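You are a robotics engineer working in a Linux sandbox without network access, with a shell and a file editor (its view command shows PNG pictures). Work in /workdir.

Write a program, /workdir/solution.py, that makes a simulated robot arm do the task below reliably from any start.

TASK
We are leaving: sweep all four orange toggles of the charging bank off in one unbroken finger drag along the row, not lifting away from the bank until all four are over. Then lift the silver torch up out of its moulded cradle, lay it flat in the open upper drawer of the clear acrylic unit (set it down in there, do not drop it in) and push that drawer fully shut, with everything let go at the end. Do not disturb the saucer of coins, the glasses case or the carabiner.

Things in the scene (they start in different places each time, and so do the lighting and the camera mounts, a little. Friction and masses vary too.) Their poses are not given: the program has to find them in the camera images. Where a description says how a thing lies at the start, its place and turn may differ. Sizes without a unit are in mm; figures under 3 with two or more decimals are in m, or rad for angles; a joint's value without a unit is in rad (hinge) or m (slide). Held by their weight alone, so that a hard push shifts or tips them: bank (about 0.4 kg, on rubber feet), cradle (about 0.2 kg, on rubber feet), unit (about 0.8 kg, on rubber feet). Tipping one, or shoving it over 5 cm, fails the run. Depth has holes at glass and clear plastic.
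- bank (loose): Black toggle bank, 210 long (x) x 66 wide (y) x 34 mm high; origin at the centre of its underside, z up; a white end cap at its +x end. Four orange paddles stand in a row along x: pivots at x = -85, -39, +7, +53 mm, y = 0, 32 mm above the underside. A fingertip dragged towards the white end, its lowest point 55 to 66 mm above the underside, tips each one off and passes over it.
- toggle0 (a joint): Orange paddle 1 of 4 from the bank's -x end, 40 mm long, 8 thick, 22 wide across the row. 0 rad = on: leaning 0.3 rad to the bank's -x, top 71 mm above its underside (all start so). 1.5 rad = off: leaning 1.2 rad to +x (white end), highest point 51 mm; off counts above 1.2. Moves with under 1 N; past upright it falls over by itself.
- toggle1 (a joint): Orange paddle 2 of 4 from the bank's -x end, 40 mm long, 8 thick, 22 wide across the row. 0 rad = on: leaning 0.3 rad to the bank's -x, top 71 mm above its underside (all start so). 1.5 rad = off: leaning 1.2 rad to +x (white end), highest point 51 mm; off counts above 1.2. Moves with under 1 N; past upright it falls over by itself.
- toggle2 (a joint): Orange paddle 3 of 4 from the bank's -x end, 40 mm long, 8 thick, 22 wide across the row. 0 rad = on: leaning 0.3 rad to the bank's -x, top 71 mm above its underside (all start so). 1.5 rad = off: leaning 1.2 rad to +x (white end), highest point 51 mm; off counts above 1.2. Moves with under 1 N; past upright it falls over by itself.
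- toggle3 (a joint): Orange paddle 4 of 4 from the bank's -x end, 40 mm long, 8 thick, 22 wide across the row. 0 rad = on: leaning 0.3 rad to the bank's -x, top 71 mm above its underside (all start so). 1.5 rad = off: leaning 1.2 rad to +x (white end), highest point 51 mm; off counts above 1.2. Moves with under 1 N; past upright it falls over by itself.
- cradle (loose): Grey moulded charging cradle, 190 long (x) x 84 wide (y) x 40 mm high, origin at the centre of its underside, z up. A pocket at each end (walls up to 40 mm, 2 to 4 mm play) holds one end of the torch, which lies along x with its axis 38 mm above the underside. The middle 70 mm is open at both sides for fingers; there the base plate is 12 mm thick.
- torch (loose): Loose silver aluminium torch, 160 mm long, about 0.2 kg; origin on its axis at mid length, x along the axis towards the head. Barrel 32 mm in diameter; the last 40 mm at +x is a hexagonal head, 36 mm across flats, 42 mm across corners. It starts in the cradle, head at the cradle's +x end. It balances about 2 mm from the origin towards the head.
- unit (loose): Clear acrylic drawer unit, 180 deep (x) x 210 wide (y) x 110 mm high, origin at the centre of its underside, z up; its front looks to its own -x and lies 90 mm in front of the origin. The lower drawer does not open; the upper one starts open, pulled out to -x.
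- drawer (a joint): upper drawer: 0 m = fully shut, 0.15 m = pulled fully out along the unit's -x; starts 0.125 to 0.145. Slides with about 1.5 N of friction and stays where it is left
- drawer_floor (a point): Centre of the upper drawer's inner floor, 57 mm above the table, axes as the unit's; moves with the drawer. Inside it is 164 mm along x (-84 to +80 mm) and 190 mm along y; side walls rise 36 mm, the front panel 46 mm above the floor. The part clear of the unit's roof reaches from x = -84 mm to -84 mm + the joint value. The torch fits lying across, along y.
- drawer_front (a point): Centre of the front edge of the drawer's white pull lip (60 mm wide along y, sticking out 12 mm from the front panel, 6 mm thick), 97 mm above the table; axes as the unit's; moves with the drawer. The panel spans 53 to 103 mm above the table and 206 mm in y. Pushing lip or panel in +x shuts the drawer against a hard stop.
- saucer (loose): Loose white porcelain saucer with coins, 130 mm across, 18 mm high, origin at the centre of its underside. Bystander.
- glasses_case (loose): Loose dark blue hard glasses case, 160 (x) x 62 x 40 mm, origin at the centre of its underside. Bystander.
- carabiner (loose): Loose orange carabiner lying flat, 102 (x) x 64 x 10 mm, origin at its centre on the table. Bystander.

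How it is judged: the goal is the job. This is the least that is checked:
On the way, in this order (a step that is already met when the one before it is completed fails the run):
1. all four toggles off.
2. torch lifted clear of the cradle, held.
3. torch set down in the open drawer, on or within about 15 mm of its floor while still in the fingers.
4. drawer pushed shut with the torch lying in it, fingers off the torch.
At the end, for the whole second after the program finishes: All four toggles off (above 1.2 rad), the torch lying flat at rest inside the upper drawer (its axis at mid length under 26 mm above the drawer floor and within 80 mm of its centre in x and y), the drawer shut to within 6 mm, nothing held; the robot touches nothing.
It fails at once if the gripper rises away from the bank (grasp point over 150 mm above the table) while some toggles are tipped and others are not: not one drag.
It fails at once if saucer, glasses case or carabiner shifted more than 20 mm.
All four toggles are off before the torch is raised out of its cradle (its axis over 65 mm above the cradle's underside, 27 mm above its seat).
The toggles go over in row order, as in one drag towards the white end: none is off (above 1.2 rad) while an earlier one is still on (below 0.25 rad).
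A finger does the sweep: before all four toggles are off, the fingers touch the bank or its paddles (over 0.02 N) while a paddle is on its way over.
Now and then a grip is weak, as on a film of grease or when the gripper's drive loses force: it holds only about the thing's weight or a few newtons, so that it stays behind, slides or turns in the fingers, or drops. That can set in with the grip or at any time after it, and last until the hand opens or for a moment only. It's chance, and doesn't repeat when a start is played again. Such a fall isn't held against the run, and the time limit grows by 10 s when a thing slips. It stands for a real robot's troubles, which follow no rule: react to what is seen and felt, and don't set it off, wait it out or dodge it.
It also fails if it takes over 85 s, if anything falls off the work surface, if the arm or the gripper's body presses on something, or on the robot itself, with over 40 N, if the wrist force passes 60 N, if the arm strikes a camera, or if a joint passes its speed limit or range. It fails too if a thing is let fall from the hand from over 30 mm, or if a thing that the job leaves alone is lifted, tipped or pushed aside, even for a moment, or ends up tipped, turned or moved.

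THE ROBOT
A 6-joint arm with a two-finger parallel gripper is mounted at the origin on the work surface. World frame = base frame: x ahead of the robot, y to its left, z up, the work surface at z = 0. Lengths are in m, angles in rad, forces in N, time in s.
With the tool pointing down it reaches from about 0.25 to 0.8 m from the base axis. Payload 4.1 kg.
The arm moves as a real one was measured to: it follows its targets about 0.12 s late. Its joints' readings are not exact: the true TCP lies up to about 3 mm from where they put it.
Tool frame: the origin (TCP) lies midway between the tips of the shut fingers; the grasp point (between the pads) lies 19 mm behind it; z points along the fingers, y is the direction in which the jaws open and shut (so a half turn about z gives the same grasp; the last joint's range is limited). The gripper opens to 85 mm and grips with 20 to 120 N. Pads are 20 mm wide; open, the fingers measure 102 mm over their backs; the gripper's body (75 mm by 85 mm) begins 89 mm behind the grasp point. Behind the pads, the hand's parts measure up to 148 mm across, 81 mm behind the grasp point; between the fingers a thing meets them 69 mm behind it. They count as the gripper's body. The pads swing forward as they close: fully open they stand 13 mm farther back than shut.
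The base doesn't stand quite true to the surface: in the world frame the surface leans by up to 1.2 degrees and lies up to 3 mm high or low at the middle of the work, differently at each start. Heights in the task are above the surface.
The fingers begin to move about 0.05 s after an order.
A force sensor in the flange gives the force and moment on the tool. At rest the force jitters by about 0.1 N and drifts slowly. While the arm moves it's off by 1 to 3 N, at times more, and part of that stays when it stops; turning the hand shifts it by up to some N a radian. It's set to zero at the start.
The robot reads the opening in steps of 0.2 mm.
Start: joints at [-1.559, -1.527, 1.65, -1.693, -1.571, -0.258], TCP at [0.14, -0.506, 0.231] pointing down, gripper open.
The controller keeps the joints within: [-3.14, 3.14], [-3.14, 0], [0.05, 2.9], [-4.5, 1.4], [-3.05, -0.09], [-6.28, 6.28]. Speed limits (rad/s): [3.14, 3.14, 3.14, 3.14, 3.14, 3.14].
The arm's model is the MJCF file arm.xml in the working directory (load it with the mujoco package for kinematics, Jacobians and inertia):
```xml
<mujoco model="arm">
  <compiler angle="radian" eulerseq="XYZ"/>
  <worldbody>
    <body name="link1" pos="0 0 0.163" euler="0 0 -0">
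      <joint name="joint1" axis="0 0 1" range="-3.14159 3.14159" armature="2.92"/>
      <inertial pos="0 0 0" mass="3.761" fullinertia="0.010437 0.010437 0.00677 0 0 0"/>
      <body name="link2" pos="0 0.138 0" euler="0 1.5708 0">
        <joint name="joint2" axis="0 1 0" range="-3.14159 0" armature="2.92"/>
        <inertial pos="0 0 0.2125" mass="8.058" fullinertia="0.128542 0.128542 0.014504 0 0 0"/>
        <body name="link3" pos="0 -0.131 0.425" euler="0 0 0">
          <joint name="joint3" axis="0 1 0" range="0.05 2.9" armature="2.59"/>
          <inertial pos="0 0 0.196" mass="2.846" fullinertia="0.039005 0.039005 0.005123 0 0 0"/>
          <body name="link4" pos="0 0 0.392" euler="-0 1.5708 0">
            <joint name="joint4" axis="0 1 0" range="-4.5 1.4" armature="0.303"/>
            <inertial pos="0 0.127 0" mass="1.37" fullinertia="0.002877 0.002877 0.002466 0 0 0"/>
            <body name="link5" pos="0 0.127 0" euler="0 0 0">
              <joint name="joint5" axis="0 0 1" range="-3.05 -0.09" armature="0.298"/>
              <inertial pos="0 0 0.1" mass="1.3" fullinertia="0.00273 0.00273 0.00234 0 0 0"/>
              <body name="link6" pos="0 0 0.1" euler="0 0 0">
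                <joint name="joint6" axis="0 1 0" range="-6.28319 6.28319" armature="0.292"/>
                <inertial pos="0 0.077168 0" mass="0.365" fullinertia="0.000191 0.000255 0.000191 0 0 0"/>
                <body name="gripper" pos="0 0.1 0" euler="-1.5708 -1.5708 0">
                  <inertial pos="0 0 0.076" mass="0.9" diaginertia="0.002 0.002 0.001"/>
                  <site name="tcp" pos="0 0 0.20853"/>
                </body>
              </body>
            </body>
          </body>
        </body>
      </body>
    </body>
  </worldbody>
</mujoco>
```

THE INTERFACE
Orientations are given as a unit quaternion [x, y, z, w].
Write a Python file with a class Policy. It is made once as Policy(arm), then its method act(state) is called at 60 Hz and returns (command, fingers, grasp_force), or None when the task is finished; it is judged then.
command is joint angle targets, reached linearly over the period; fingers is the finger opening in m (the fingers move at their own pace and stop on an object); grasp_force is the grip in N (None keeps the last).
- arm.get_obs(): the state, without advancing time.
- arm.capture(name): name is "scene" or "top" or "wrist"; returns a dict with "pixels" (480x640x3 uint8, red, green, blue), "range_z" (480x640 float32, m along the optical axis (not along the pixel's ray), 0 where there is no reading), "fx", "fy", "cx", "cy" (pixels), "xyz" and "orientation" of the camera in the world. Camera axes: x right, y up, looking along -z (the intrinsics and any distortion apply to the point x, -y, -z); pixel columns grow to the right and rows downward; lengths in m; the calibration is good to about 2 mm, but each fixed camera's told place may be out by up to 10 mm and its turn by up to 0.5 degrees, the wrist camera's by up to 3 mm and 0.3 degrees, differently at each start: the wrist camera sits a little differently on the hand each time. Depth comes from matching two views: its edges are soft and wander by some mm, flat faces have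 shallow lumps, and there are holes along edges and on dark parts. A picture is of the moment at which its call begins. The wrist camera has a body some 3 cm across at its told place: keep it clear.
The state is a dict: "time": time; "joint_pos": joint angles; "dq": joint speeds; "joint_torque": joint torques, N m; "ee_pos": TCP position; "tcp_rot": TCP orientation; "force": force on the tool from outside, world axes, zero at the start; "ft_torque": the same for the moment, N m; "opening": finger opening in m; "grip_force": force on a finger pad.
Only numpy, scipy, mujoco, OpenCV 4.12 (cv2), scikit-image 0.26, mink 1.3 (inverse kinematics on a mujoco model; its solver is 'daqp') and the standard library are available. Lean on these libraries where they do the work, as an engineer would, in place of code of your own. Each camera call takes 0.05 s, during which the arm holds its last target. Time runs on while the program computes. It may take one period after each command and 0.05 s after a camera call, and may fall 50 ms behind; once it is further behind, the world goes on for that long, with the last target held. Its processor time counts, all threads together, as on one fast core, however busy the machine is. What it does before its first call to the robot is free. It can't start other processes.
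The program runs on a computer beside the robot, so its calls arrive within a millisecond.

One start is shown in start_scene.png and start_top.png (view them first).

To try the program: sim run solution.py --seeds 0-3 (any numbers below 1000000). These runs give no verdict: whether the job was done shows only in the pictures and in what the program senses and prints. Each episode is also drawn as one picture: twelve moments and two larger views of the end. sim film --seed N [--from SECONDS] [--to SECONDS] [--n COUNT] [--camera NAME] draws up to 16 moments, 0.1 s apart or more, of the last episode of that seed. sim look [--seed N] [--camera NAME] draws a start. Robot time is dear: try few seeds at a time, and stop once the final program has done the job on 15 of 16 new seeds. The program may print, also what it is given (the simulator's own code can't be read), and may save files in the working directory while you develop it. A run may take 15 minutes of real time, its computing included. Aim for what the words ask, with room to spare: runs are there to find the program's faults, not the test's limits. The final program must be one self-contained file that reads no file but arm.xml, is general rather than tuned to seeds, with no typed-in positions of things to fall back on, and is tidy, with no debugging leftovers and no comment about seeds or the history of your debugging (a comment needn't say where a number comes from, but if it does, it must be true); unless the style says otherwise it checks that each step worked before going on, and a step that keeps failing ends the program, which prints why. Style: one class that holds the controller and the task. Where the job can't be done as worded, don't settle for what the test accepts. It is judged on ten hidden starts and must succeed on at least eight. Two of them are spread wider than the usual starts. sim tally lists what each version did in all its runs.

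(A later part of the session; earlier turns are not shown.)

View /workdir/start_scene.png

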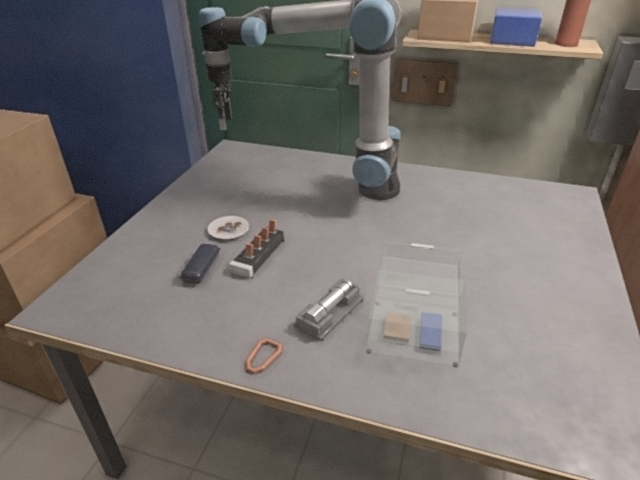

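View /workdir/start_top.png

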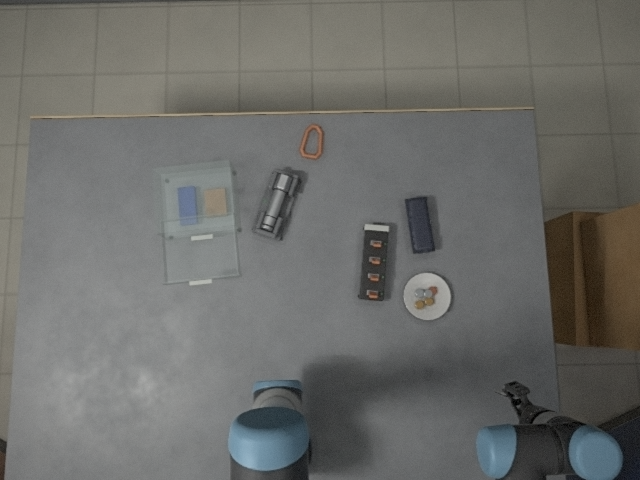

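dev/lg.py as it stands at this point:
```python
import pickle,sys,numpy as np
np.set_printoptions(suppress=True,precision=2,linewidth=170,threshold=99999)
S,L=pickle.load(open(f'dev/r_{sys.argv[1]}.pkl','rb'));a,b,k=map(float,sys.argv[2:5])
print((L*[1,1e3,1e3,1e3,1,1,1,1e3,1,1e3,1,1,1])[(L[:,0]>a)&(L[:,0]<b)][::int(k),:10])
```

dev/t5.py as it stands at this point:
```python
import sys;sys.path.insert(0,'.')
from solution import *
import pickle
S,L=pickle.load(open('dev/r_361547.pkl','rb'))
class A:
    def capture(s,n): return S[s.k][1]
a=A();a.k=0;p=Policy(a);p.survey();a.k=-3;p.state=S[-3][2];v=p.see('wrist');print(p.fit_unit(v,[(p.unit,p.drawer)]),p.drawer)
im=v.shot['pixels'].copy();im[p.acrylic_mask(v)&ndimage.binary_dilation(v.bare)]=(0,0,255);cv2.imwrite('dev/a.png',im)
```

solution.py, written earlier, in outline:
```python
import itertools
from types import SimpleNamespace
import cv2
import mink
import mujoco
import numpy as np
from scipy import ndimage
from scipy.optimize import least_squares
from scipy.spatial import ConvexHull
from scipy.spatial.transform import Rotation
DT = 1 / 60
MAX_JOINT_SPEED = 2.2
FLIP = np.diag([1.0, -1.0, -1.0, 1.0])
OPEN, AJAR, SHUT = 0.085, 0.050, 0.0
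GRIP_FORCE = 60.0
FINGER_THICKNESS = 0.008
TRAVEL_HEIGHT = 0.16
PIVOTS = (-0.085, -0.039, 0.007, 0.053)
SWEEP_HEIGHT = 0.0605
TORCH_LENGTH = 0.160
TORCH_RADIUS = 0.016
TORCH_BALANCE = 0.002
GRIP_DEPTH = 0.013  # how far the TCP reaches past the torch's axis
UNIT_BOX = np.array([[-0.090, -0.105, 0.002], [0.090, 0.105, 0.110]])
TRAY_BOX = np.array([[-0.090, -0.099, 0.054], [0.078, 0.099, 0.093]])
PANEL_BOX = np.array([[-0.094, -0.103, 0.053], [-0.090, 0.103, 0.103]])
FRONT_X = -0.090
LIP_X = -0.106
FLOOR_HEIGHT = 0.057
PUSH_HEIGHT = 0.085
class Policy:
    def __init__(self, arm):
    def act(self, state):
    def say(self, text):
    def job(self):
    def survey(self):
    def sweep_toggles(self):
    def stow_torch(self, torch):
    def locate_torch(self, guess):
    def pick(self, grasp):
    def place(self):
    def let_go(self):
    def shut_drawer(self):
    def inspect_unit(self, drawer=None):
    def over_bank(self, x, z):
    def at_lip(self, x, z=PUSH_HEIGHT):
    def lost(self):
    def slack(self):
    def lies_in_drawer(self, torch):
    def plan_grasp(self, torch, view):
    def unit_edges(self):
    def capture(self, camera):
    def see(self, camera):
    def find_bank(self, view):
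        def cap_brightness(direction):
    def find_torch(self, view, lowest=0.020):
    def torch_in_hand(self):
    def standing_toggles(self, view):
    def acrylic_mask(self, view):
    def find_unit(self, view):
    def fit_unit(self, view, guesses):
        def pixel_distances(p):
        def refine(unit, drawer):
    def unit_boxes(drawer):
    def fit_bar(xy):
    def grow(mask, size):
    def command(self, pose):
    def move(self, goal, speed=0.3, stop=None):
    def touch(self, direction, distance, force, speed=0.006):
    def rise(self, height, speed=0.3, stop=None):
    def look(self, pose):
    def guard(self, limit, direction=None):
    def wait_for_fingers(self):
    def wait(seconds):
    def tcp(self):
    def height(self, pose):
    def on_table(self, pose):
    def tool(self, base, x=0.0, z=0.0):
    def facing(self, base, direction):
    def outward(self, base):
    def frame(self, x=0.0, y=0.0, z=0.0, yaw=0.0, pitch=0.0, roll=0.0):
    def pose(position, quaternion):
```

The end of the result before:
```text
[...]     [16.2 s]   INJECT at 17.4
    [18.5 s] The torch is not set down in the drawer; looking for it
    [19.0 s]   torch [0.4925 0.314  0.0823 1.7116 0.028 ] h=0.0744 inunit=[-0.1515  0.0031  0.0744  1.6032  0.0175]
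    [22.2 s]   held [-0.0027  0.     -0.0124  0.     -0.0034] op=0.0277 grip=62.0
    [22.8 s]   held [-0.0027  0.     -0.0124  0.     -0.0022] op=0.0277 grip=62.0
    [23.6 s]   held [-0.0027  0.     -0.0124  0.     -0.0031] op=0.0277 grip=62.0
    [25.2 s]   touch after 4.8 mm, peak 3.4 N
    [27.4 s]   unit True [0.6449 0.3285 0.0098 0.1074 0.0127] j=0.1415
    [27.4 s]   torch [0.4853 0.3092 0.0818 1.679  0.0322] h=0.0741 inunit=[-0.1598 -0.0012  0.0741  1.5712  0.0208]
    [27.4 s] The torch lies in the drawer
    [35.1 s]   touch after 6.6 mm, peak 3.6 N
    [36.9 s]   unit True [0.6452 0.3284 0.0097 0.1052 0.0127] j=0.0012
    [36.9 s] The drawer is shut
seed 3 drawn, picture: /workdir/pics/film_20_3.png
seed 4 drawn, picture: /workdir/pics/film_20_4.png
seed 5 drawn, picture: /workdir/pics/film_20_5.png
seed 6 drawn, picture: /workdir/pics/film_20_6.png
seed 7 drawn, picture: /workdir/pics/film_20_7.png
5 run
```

```bash
cd /workdir; python - <<'E'
import pickle,cv2,numpy as np
S,L=pickle.load(open('dev/r_378577.pkl','rb'))
print([(i,round(s[2]['time'],1)) for i,s in enumerate(S)])
X=[S[i][1]['pixels'][...,::-1] for i in (5,7,8,11,12)]+[cv2.imread('dev/a.png')]
cv2.imwrite('dev/b.png',np.vstack([np.hstack(X[:3]),np.hstack(X[3:])]))
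E
python dev/lg.py 373934 35.0 36.1 3; python dev/lg.py 373934 40.8 42.1 3;python dev/lg.py 361547 25.9 27.6 4; python dev/lg.py 378577 28.9 29.8 3
```

View /workdir/dev/b.png

```text
[(0, 0.0), (1, 2.7), (2, 8.5), (3, 11.0), (4, 13.4), (5, 19.5), (6, 24.9), (7, 25.5), (8, 27.5), (9, 31.2), (10, 34.4), (11, 35.0), (12, 37.0), (13, 40.7), (14, 44.0), (15, 44.5), (16, 46.6)]
[[ 35.02 492.09 423.99  89.29  -0.98  -7.08   0.64  -0.     0.77   0.  ]
 [ 35.07 492.23 423.97  89.29  -1.15  -7.32   0.73  -0.     0.77   0.  ]
 [ 35.12 492.44 423.96  89.29  -1.    -6.86   0.24  -0.     0.77   0.  ]
 [ 35.17 492.72 423.93  89.29  -0.56  -7.4    0.7   -0.     0.76   0.  ]
 [ 35.22 493.   423.91  89.28  -0.5   -7.76   0.47  -0.     0.76   0.  ]
 [ 35.27 493.29 423.88  89.29  -0.79  -7.61   0.41  -0.     0.76   0.  ]
 [ 35.32 493.58 423.86  89.28  -1.1   -7.1    0.79  -0.     0.76   0.  ]
 [ 35.37 493.88 423.84  89.29  -1.2   -7.14   0.92  -0.     0.76   0.  ]
 [ 35.42 494.19 423.82  89.29  -0.88  -7.31   1.    -0.     0.76   0.  ]
 [ 35.47 494.48 423.78  89.28  -0.93  -7.1    1.07  -0.     0.76   0.  ]
 [ 35.52 494.78 423.77  89.28  -0.76  -7.23   0.79  -0.     0.76   0.  ]
 [ 35.57 495.08 423.74  89.29  -1.24  -7.56   1.07  -0.     0.76   0.  ]
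 [ 35.62 495.38 423.72  89.28  -0.99  -7.15   0.93  -0.     0.76   0.  ]
 [ 35.67 495.68 423.69  89.28  -0.87  -7.59   1.38  -0.     0.76   0.  ]
 [ 35.72 495.95 423.68  89.28  -2.66  -7.3    1.3   -0.     1.56   0.  ]
 [ 35.77 496.09 423.7   89.27  -2.97  -6.89   1.79  -0.     1.84   0.  ]
 [ 35.82 496.06 423.76  89.28  -1.99  -6.89   1.2   -0.     1.26   0.  ]
 [ 35.87 495.95 423.8   89.29  -1.    -6.63   0.74  -0.     0.76   0.  ]
 [ 35.92 495.92 423.78  89.3   -0.25  -6.28   0.41  -0.     0.55   0.  ]
 [ 35.97 495.89 423.78  89.3    0.15  -6.13   0.22  -0.     0.36   0.  ]
 [ 36.02 495.34 423.79  89.31   2.17  -6.31  -0.3   -0.     0.     0.  ]
 [ 36.07 492.93 423.92  89.24   2.74  -5.59  -0.43   0.     0.     0.  ]]
[[ 40.82 491.36 424.14  89.24   0.8   -6.65   0.46   0.     0.     0.  ]
 [ 40.87 491.98 424.09  89.24   1.22  -6.43   0.37   0.     0.     0.  ]
 [ 40.92 492.26 424.09  89.25   0.34  -6.57   0.28   0.     0.     0.  ]
 [ 40.97 492.36 424.09  89.26   0.49  -6.97   0.33   0.     0.     0.  ]
 [ 41.02 492.42 424.09  89.27   0.53  -6.46   0.37   0.     0.     0.  ]
 [ 41.07 492.57 424.09  89.29   0.71  -6.52   0.51   0.     0.     0.  ]
 [ 41.12 492.8  424.08  89.29   0.6   -6.36   0.76   0.     0.     0.  ]
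 [ 41.17 493.07 424.06  89.3    1.21  -6.24   0.3    0.     0.     0.  ]
 [ 41.22 493.36 424.03  89.29   0.8   -5.95   0.01   0.     0.     0.  ]
 [ 41.27 493.65 424.01  89.3    1.06  -6.24   0.06   0.     0.     0.  ]
 [ 41.32 493.95 423.98  89.28   1.09  -6.43   0.31   0.     0.     0.  ]
 [ 41.37 494.24 423.97  89.3    0.63  -6.45   0.35   0.     0.     0.  ]
 [ 41.42 494.55 423.94  89.3    1.01  -5.96   0.15   0.     0.     0.  ]
 [ 41.47 494.84 423.91  89.29   1.2   -6.16   0.58   0.     0.     0.  ]
 [ 41.52 495.15 423.89  89.29   1.04  -6.36   0.03   0.     0.     0.  ]
 [ 41.57 495.44 423.87  89.29   0.94  -6.49  -0.08   0.     0.     0.  ]
 [ 41.62 495.75 423.84  89.28   0.75  -6.22   0.14   0.     0.     0.  ]
 [ 41.67 496.03 423.82  89.29  -0.14  -6.42  -0.04  -0.     0.61   0.  ]
 [ 41.72 496.15 423.83  89.26  -2.52  -6.47   1.45  -0.     1.6    0.  ]
 [ 41.77 496.28 423.83  89.25  -2.91  -6.44   2.    -0.     1.96   0.  ]
 [ 41.82 496.24 423.88  89.27  -1.84  -6.32   1.81  -0.     1.3    0.  ]
 [ 41.87 496.14 423.91  89.27  -0.65  -6.1    0.37  -0.     0.77   0.  ]
 [ 41.92 496.11 423.89  89.28  -0.13  -5.65   0.27  -0.     0.54   0.  ]
 [ 41.97 496.08 423.89  89.29   0.29  -5.58   0.31  -0.     0.36   0.  ]
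 [ 42.02 495.52 423.87  89.28   1.88  -6.22   0.17  -0.     0.     0.  ]
 [ 42.07 493.11 423.97  89.21   2.2   -6.24  -0.47   0.     0.     0.  ]]
[[ 25.91 430.68 424.91  71.85  -2.14  -2.17  -1.91  27.43  61.55   0.  ]
 [ 25.98 430.72 424.94  71.57  -2.22  -2.11  -2.45  27.43  61.55   0.  ]
 [ 26.04 430.75 424.96  71.45  -2.3   -1.93  -2.27  27.43  61.55   0.  ]
 [ 26.11 430.77 424.97  71.19  -2.47  -1.75  -2.16  27.43  61.55   0.  ]
 [ 26.18 430.77 424.97  70.83  -1.97  -1.46  -2.06  27.43  61.55   0.  ]
 [ 26.24 430.78 424.97  70.44  -2.93  -1.74  -2.25  27.43  61.55   0.  ]
 [ 26.31 430.79 424.97  70.05  -2.27  -2.04  -2.41  27.43  61.55   0.  ]
 [ 26.38 430.79 424.98  69.65  -2.14  -1.97  -1.96  27.43  61.55   0.  ]
 [ 26.44 430.8  424.97  69.26  -2.57  -1.54  -2.45  27.43  61.55   0.  ]
 [ 26.51 430.81 424.97  68.85  -2.15  -1.68  -2.09  27.43  61.55   0.  ]
 [ 26.57 430.82 424.98  68.46  -2.45  -2.05  -2.16  27.43  61.55   0.  ]
 [ 26.64 430.82 424.98  68.05  -2.4   -1.61  -2.23  27.43  61.55   0.  ]
 [ 26.71 430.82 424.98  67.65  -1.97  -1.88  -1.98  27.43  61.55   0.  ]
 [ 26.77 430.83 424.99  67.25  -2.32  -2.16  -2.29  27.43  61.55   0.  ]
 [ 26.84 430.84 424.98  66.85  -2.51  -2.03  -2.09  27.43  61.55   0.  ]
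 [ 26.91 430.85 424.98  66.45  -2.13  -2.17  -1.66  27.43  61.55   0.  ]
 [ 26.98 430.85 424.99  66.05  -2.32  -2.14  -1.76  27.43  61.55   0.  ]
 [ 27.04 430.86 425.    65.66  -2.25  -1.99  -2.24  27.43  61.55   0.  ]
 [ 27.11 430.87 424.99  65.26  -2.3   -2.01  -2.32  27.43  61.55   0.  ]
 [ 27.18 430.88 425.    64.85  -2.02  -2.43  -2.21  27.43  61.56   0.  ]
 [ 27.24 430.92 425.01  64.5   -2.46  -2.25  -1.4   27.43  61.43   0.  ]
 [ 27.31 430.97 425.04  64.19  -3.57  -2.79   2.4   27.43  61.37   0.  ]
 [ 27.38 431.07 425.11  64.15  -3.35  -2.99   3.06  27.43  61.46   0.  ]
 [ 27.44 431.07 425.11  64.24  -2.63  -2.35   0.53  27.43  61.36   0.  ]
 [ 27.51 431.07 425.09  64.26  -2.47  -1.86   0.36  27.43  61.32  50.  ]
 [ 27.57 430.96 425.04  64.14  -2.68  -2.18  -0.93  33.45   0.    50.  ]]
[[ 28.91 513.81 244.28  88.96   7.2    4.72  -0.63  49.95   0.    50.  ]
 [ 28.96 513.81 243.57  85.89   6.33   4.86  -0.35  49.95   0.    50.  ]
 [ 29.01 513.81 243.05  83.57   7.14   4.87  -0.74  49.95   0.    50.  ]
 [ 29.06 513.87 242.71  82.08   7.34   4.14  -0.54  49.95   0.     0.  ]
 [ 29.11 513.84 242.52  81.2    7.33   4.81  -0.28  49.95   0.     0.  ]
 [ 29.16 513.87 242.43  80.8    6.97   4.65  -0.28  44.15   0.     0.  ]
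 [ 29.21 513.9  242.4   80.64   7.02   4.89  -0.57  36.57   0.     0.  ]
 [ 29.26 513.94 242.4   80.62   4.84   4.84   5.14  29.44  34.24   0.  ]
 [ 29.31 514.09 242.5   80.81   7.28   4.82   2.84  27.88  62.87   0.  ]
 [ 29.36 514.16 242.49  80.86   7.11   5.51   2.96  27.88  62.89   0.  ]
 [ 29.41 514.16 242.5   80.86   7.03   4.69   2.85  27.88  62.89   0.  ]
 [ 29.46 514.17 242.48  80.87   7.42   4.88   2.93  27.88  62.85   0.  ]
 [ 29.51 514.11 242.47  80.96   6.93   4.14  -1.63  29.66  34.63   0.  ]
 [ 29.56 513.87 242.39  81.29   6.92   3.94  -1.84  31.22  10.39   0.  ]
 [ 29.61 513.92 242.38  82.14   6.79   4.4   -0.35  31.44   5.99   0.  ]
 [ 29.66 514.05 242.43  82.33   6.36   4.15   0.05  31.44   6.04   0.  ]
 [ 29.71 514.04 242.42  81.74   7.16   4.44   0.26  31.44   6.11  50.  ]
 [ 29.76 513.96 242.4   81.12   6.39   3.83  -0.5   35.01   0.    50.  ]]
```

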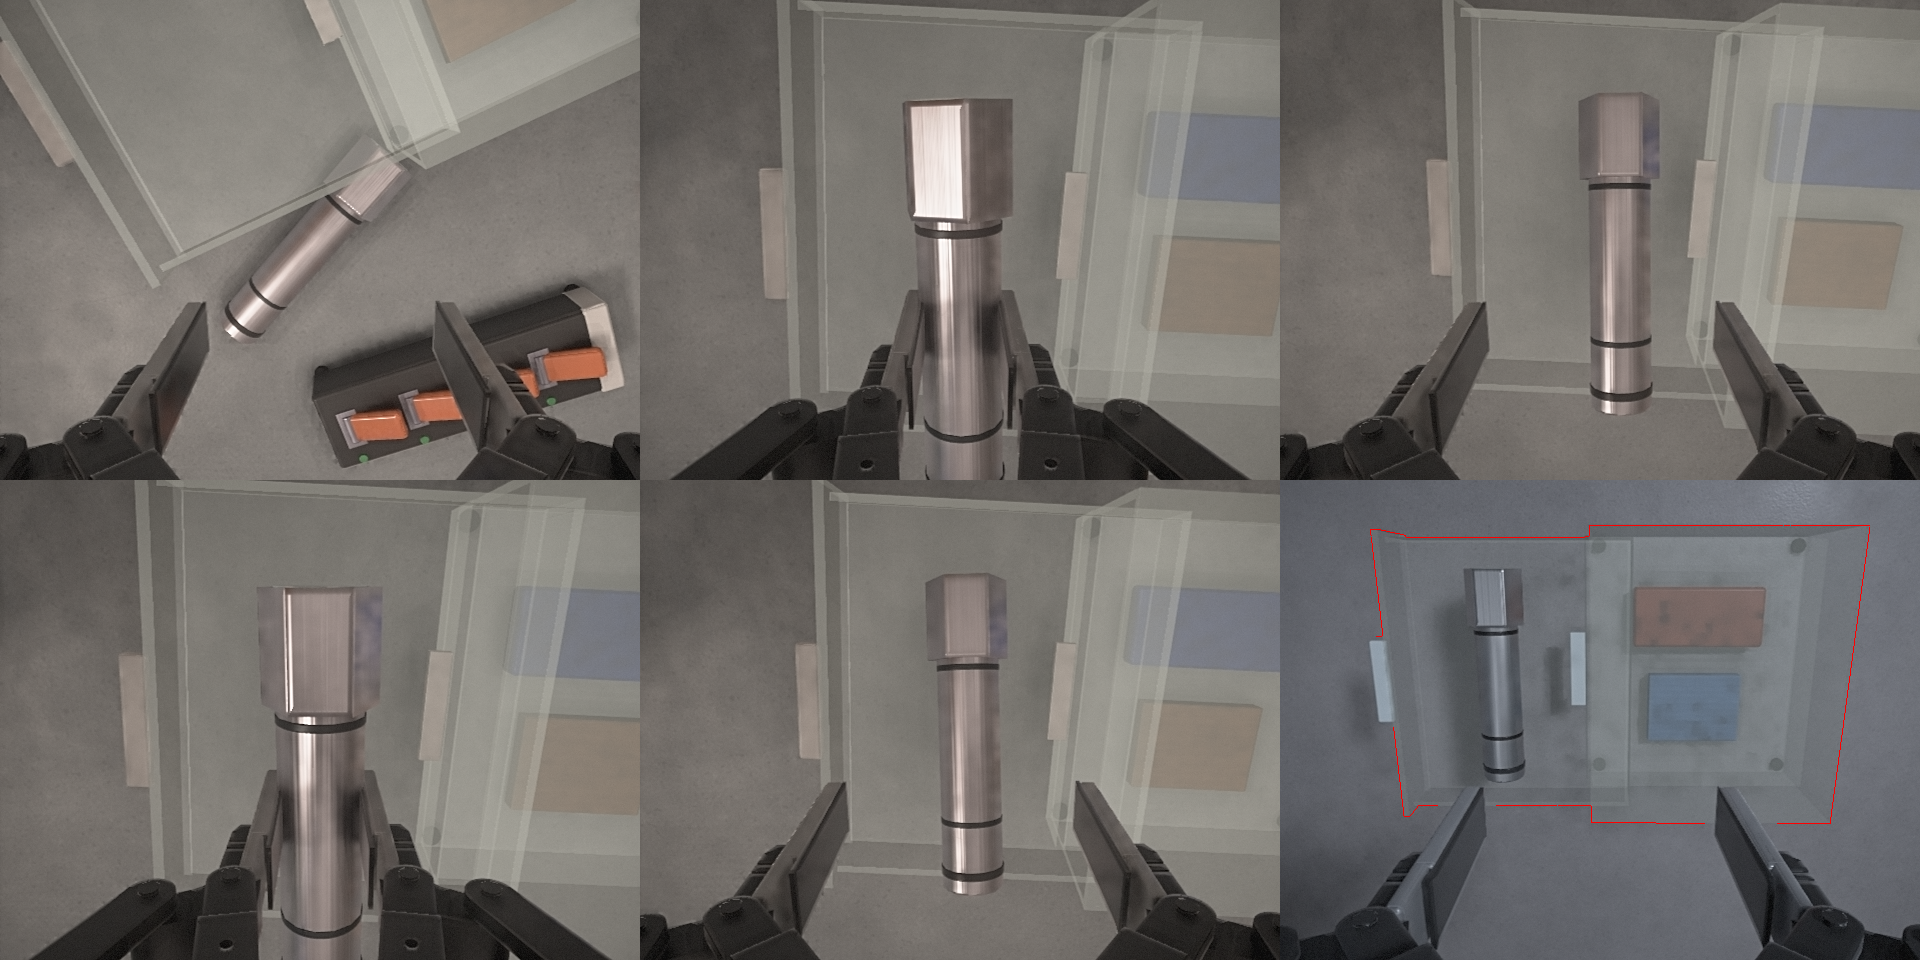

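```bash
cd /workdir; cat > dev/t5.py <<'E'
import sys;sys.path.insert(0,'.')
import solution
from solution import *
import pickle
np.set_printoptions(suppress=True,precision=4,linewidth=170)
F=[]
def ls(*a,**k):
    r=least_squares(*a,**k);F.append(r);return r
solution.least_squares=ls
class A:
    def capture(s,n): return S[s.k][1]
X=[]
for tag,ks in ((361547,(3,-3,-1)),(373934,(3,-2,-1))):
  S,L=pickle.load(open(f'dev/r_{tag}.pkl','rb'))
  a=A();a.k=0;p=Policy(a);p.survey()
  for k in ks:
    a.k=k;p.state=S[k][2];v=p.see('wrist');F.clear();print(tag,k,p.fit_unit(v,[(p.unit,0),(p.unit,p.drawer)]),p.drawer,v.table[:3,2])
    for r in F[1::2]: print('   ',r.x,r.cost,r.nfev,r.status,np.percentile(abs(r.fun),[50,85,95]))
    r=min(F[1::2],key=lambda r:r.cost)
    o=np.argwhere(p.acrylic_mask(v)&ndimage.binary_dilation(v.bare))[::2,::-1]
    im=v.shot['pixels'].copy()
    for q,e in list(zip(o,r.fun)): cv2.circle(im,tuple(map(int,q)),int(abs(e)*2),(0,0,255) if e>0 else (255,0,0),-1)
    X.append(im)
cv2.imwrite('dev/b.png',np.vstack([np.hstack(X[:3]),np.hstack(X[3:])]))
E
python dev/t5.py; python dev/lg.py 378577 21.5 24 6
```

View /workdir/dev/b.png

```text
361547 3 True 0.1363173938707286 [-0.0183 -0.0048  0.9998]
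    [ 0.5891  0.4046 -0.109   0.1363] 168.4435559648739 5 2 [0.3337 2.1888 2.6187]
    [ 0.5891  0.4046 -0.109   0.1363] 168.44355596492036 5 2 [0.3337 2.1888 2.6187]
361547 -3 False 0.1363173938707286 [-0.0183 -0.0047  0.9998]
    [ 0.5897  0.4043 -0.1096  0.1359] 199.6753129262772 6 2 [0.4215 2.6855 3.0286]
    [ 0.5897  0.4043 -0.1096  0.1359] 199.67531292628027 6 2 [0.4215 2.6855 3.0286]
361547 -1 True -0.0007250738969601706 [-0.0182 -0.0048  0.9998]
    [ 0.5899  0.4046 -0.1107 -0.0007] 97.0971422007683 5 2 [0.2    2.1585 2.2183]
    [ 0.5888  0.4052 -0.0938  0.8639] 228.21101435135552 23 2 [1.0759 2.5065 3.1091]
373934 3 True 0.13851185268337451 [-0.0012 -0.0173  0.9998]
    [ 0.6129  0.416  -0.0786  0.1385] 128.64858028721713 5 2 [0.3766 1.4618 1.7417]
    [ 0.6129  0.416  -0.0786  0.1385] 128.6485802872256 5 2 [0.3766 1.4618 1.7417]
373934 -2 True 0.0023058020174780243 [-0.0012 -0.0173  0.9999]
    [ 0.6132  0.4161 -0.079   0.0023] 89.74374679553699 5 2 [0.2018 2.155  2.3384]
    [ 0.6132  0.4162 -0.079   0.1765] 116.39359427849114 5 2 [0.205  2.2908 2.3934]
373934 -1 True 0.002288114993082847 [-0.0012 -0.0173  0.9998]
    [ 0.6133  0.4161 -0.08    0.0023] 95.98510927593458 17 2 [0.3622 1.8744 2.2273]
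    [ 0.6133  0.4161 -0.08    0.0023] 95.98510927507434 17 2 [0.3622 1.8744 2.2273]
[[ 21.51 508.65 101.43  29.03   5.54   0.03  -1.12  49.95   0.    50.  ]
 [ 21.61 507.57 104.02  21.56   6.01  -1.06  -1.52  49.95   0.    50.  ]
 [ 21.71 506.78 105.8   16.36   6.52  -0.67  -1.1   49.95   0.    50.  ]
 [ 21.81 506.46 106.59  14.06   6.29  -0.84  -0.97  49.95   0.     0.  ]
 [ 21.91 506.45 106.77  13.51   6.17  -1.1   -0.97  36.57   0.     0.  ]
 [ 22.01 506.89 106.89  13.99   4.89  -0.47   8.9   27.43  60.27   0.  ]
 [ 22.11 506.88 106.89  13.99   5.31  -0.77   9.28  27.43  60.29   0.  ]
 [ 22.21 506.88 106.9   14.01   5.77  -0.37   7.84  27.43  60.18   0.  ]
 [ 22.31 506.57 106.82  14.38   6.66  -0.22  -4.07  27.43  59.3    0.  ]
 [ 22.41 506.29 106.82  16.95   6.42  -0.21  -3.95  27.43  59.29   0.  ]
 [ 22.51 506.34 106.86  23.06   6.53  -0.65  -4.11  27.43  59.29   0.  ]
 [ 22.61 506.48 106.89  32.9    7.1   -1.5   -7.76  27.21  59.4    0.  ]
 [ 22.71 506.43 106.96  46.     6.52  -2.57  -5.01  27.21  59.94   0.  ]
 [ 22.81 506.94 106.9   62.34   5.42  -0.84  -3.11  27.21  60.2    0.  ]
 [ 22.91 507.36 107.11  80.46   6.93  -1.14  -3.53  27.21  60.17   0.  ]
 [ 23.01 507.66 107.22  98.97   6.31  -0.33  -3.61  27.21  60.17   0.  ]
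 [ 23.11 507.92 107.31 116.66   5.97  -0.65  -3.52  27.21  60.17   0.  ]
 [ 23.21 508.13 107.4  132.33   6.34   0.01  -2.88  27.21  60.17   0.  ]
 [ 23.31 508.27 107.48 144.95   6.35  -0.47  -3.21  27.21  60.17   0.  ]
 [ 23.41 508.35 107.54 153.95   6.45  -0.8   -3.06  27.21  60.17   0.  ]
 [ 23.51 508.38 107.58 159.26   6.69  -0.8   -3.34  27.21  60.17   0.  ]
 [ 23.61 508.36 107.6  161.51   6.22  -0.87  -3.74  27.21  60.17   0.  ]
 [ 23.71 508.31 107.71 162.05   5.91  -1.43  -3.74  27.21  60.16   0.  ]
 [ 23.81 508.26 109.27 162.13   6.27  -2.17  -3.48  27.21  60.17   0.  ]
 [ 23.91 508.14 114.37 162.12   6.93  -1.94  -3.77  27.21  60.16   0.  ]]
```

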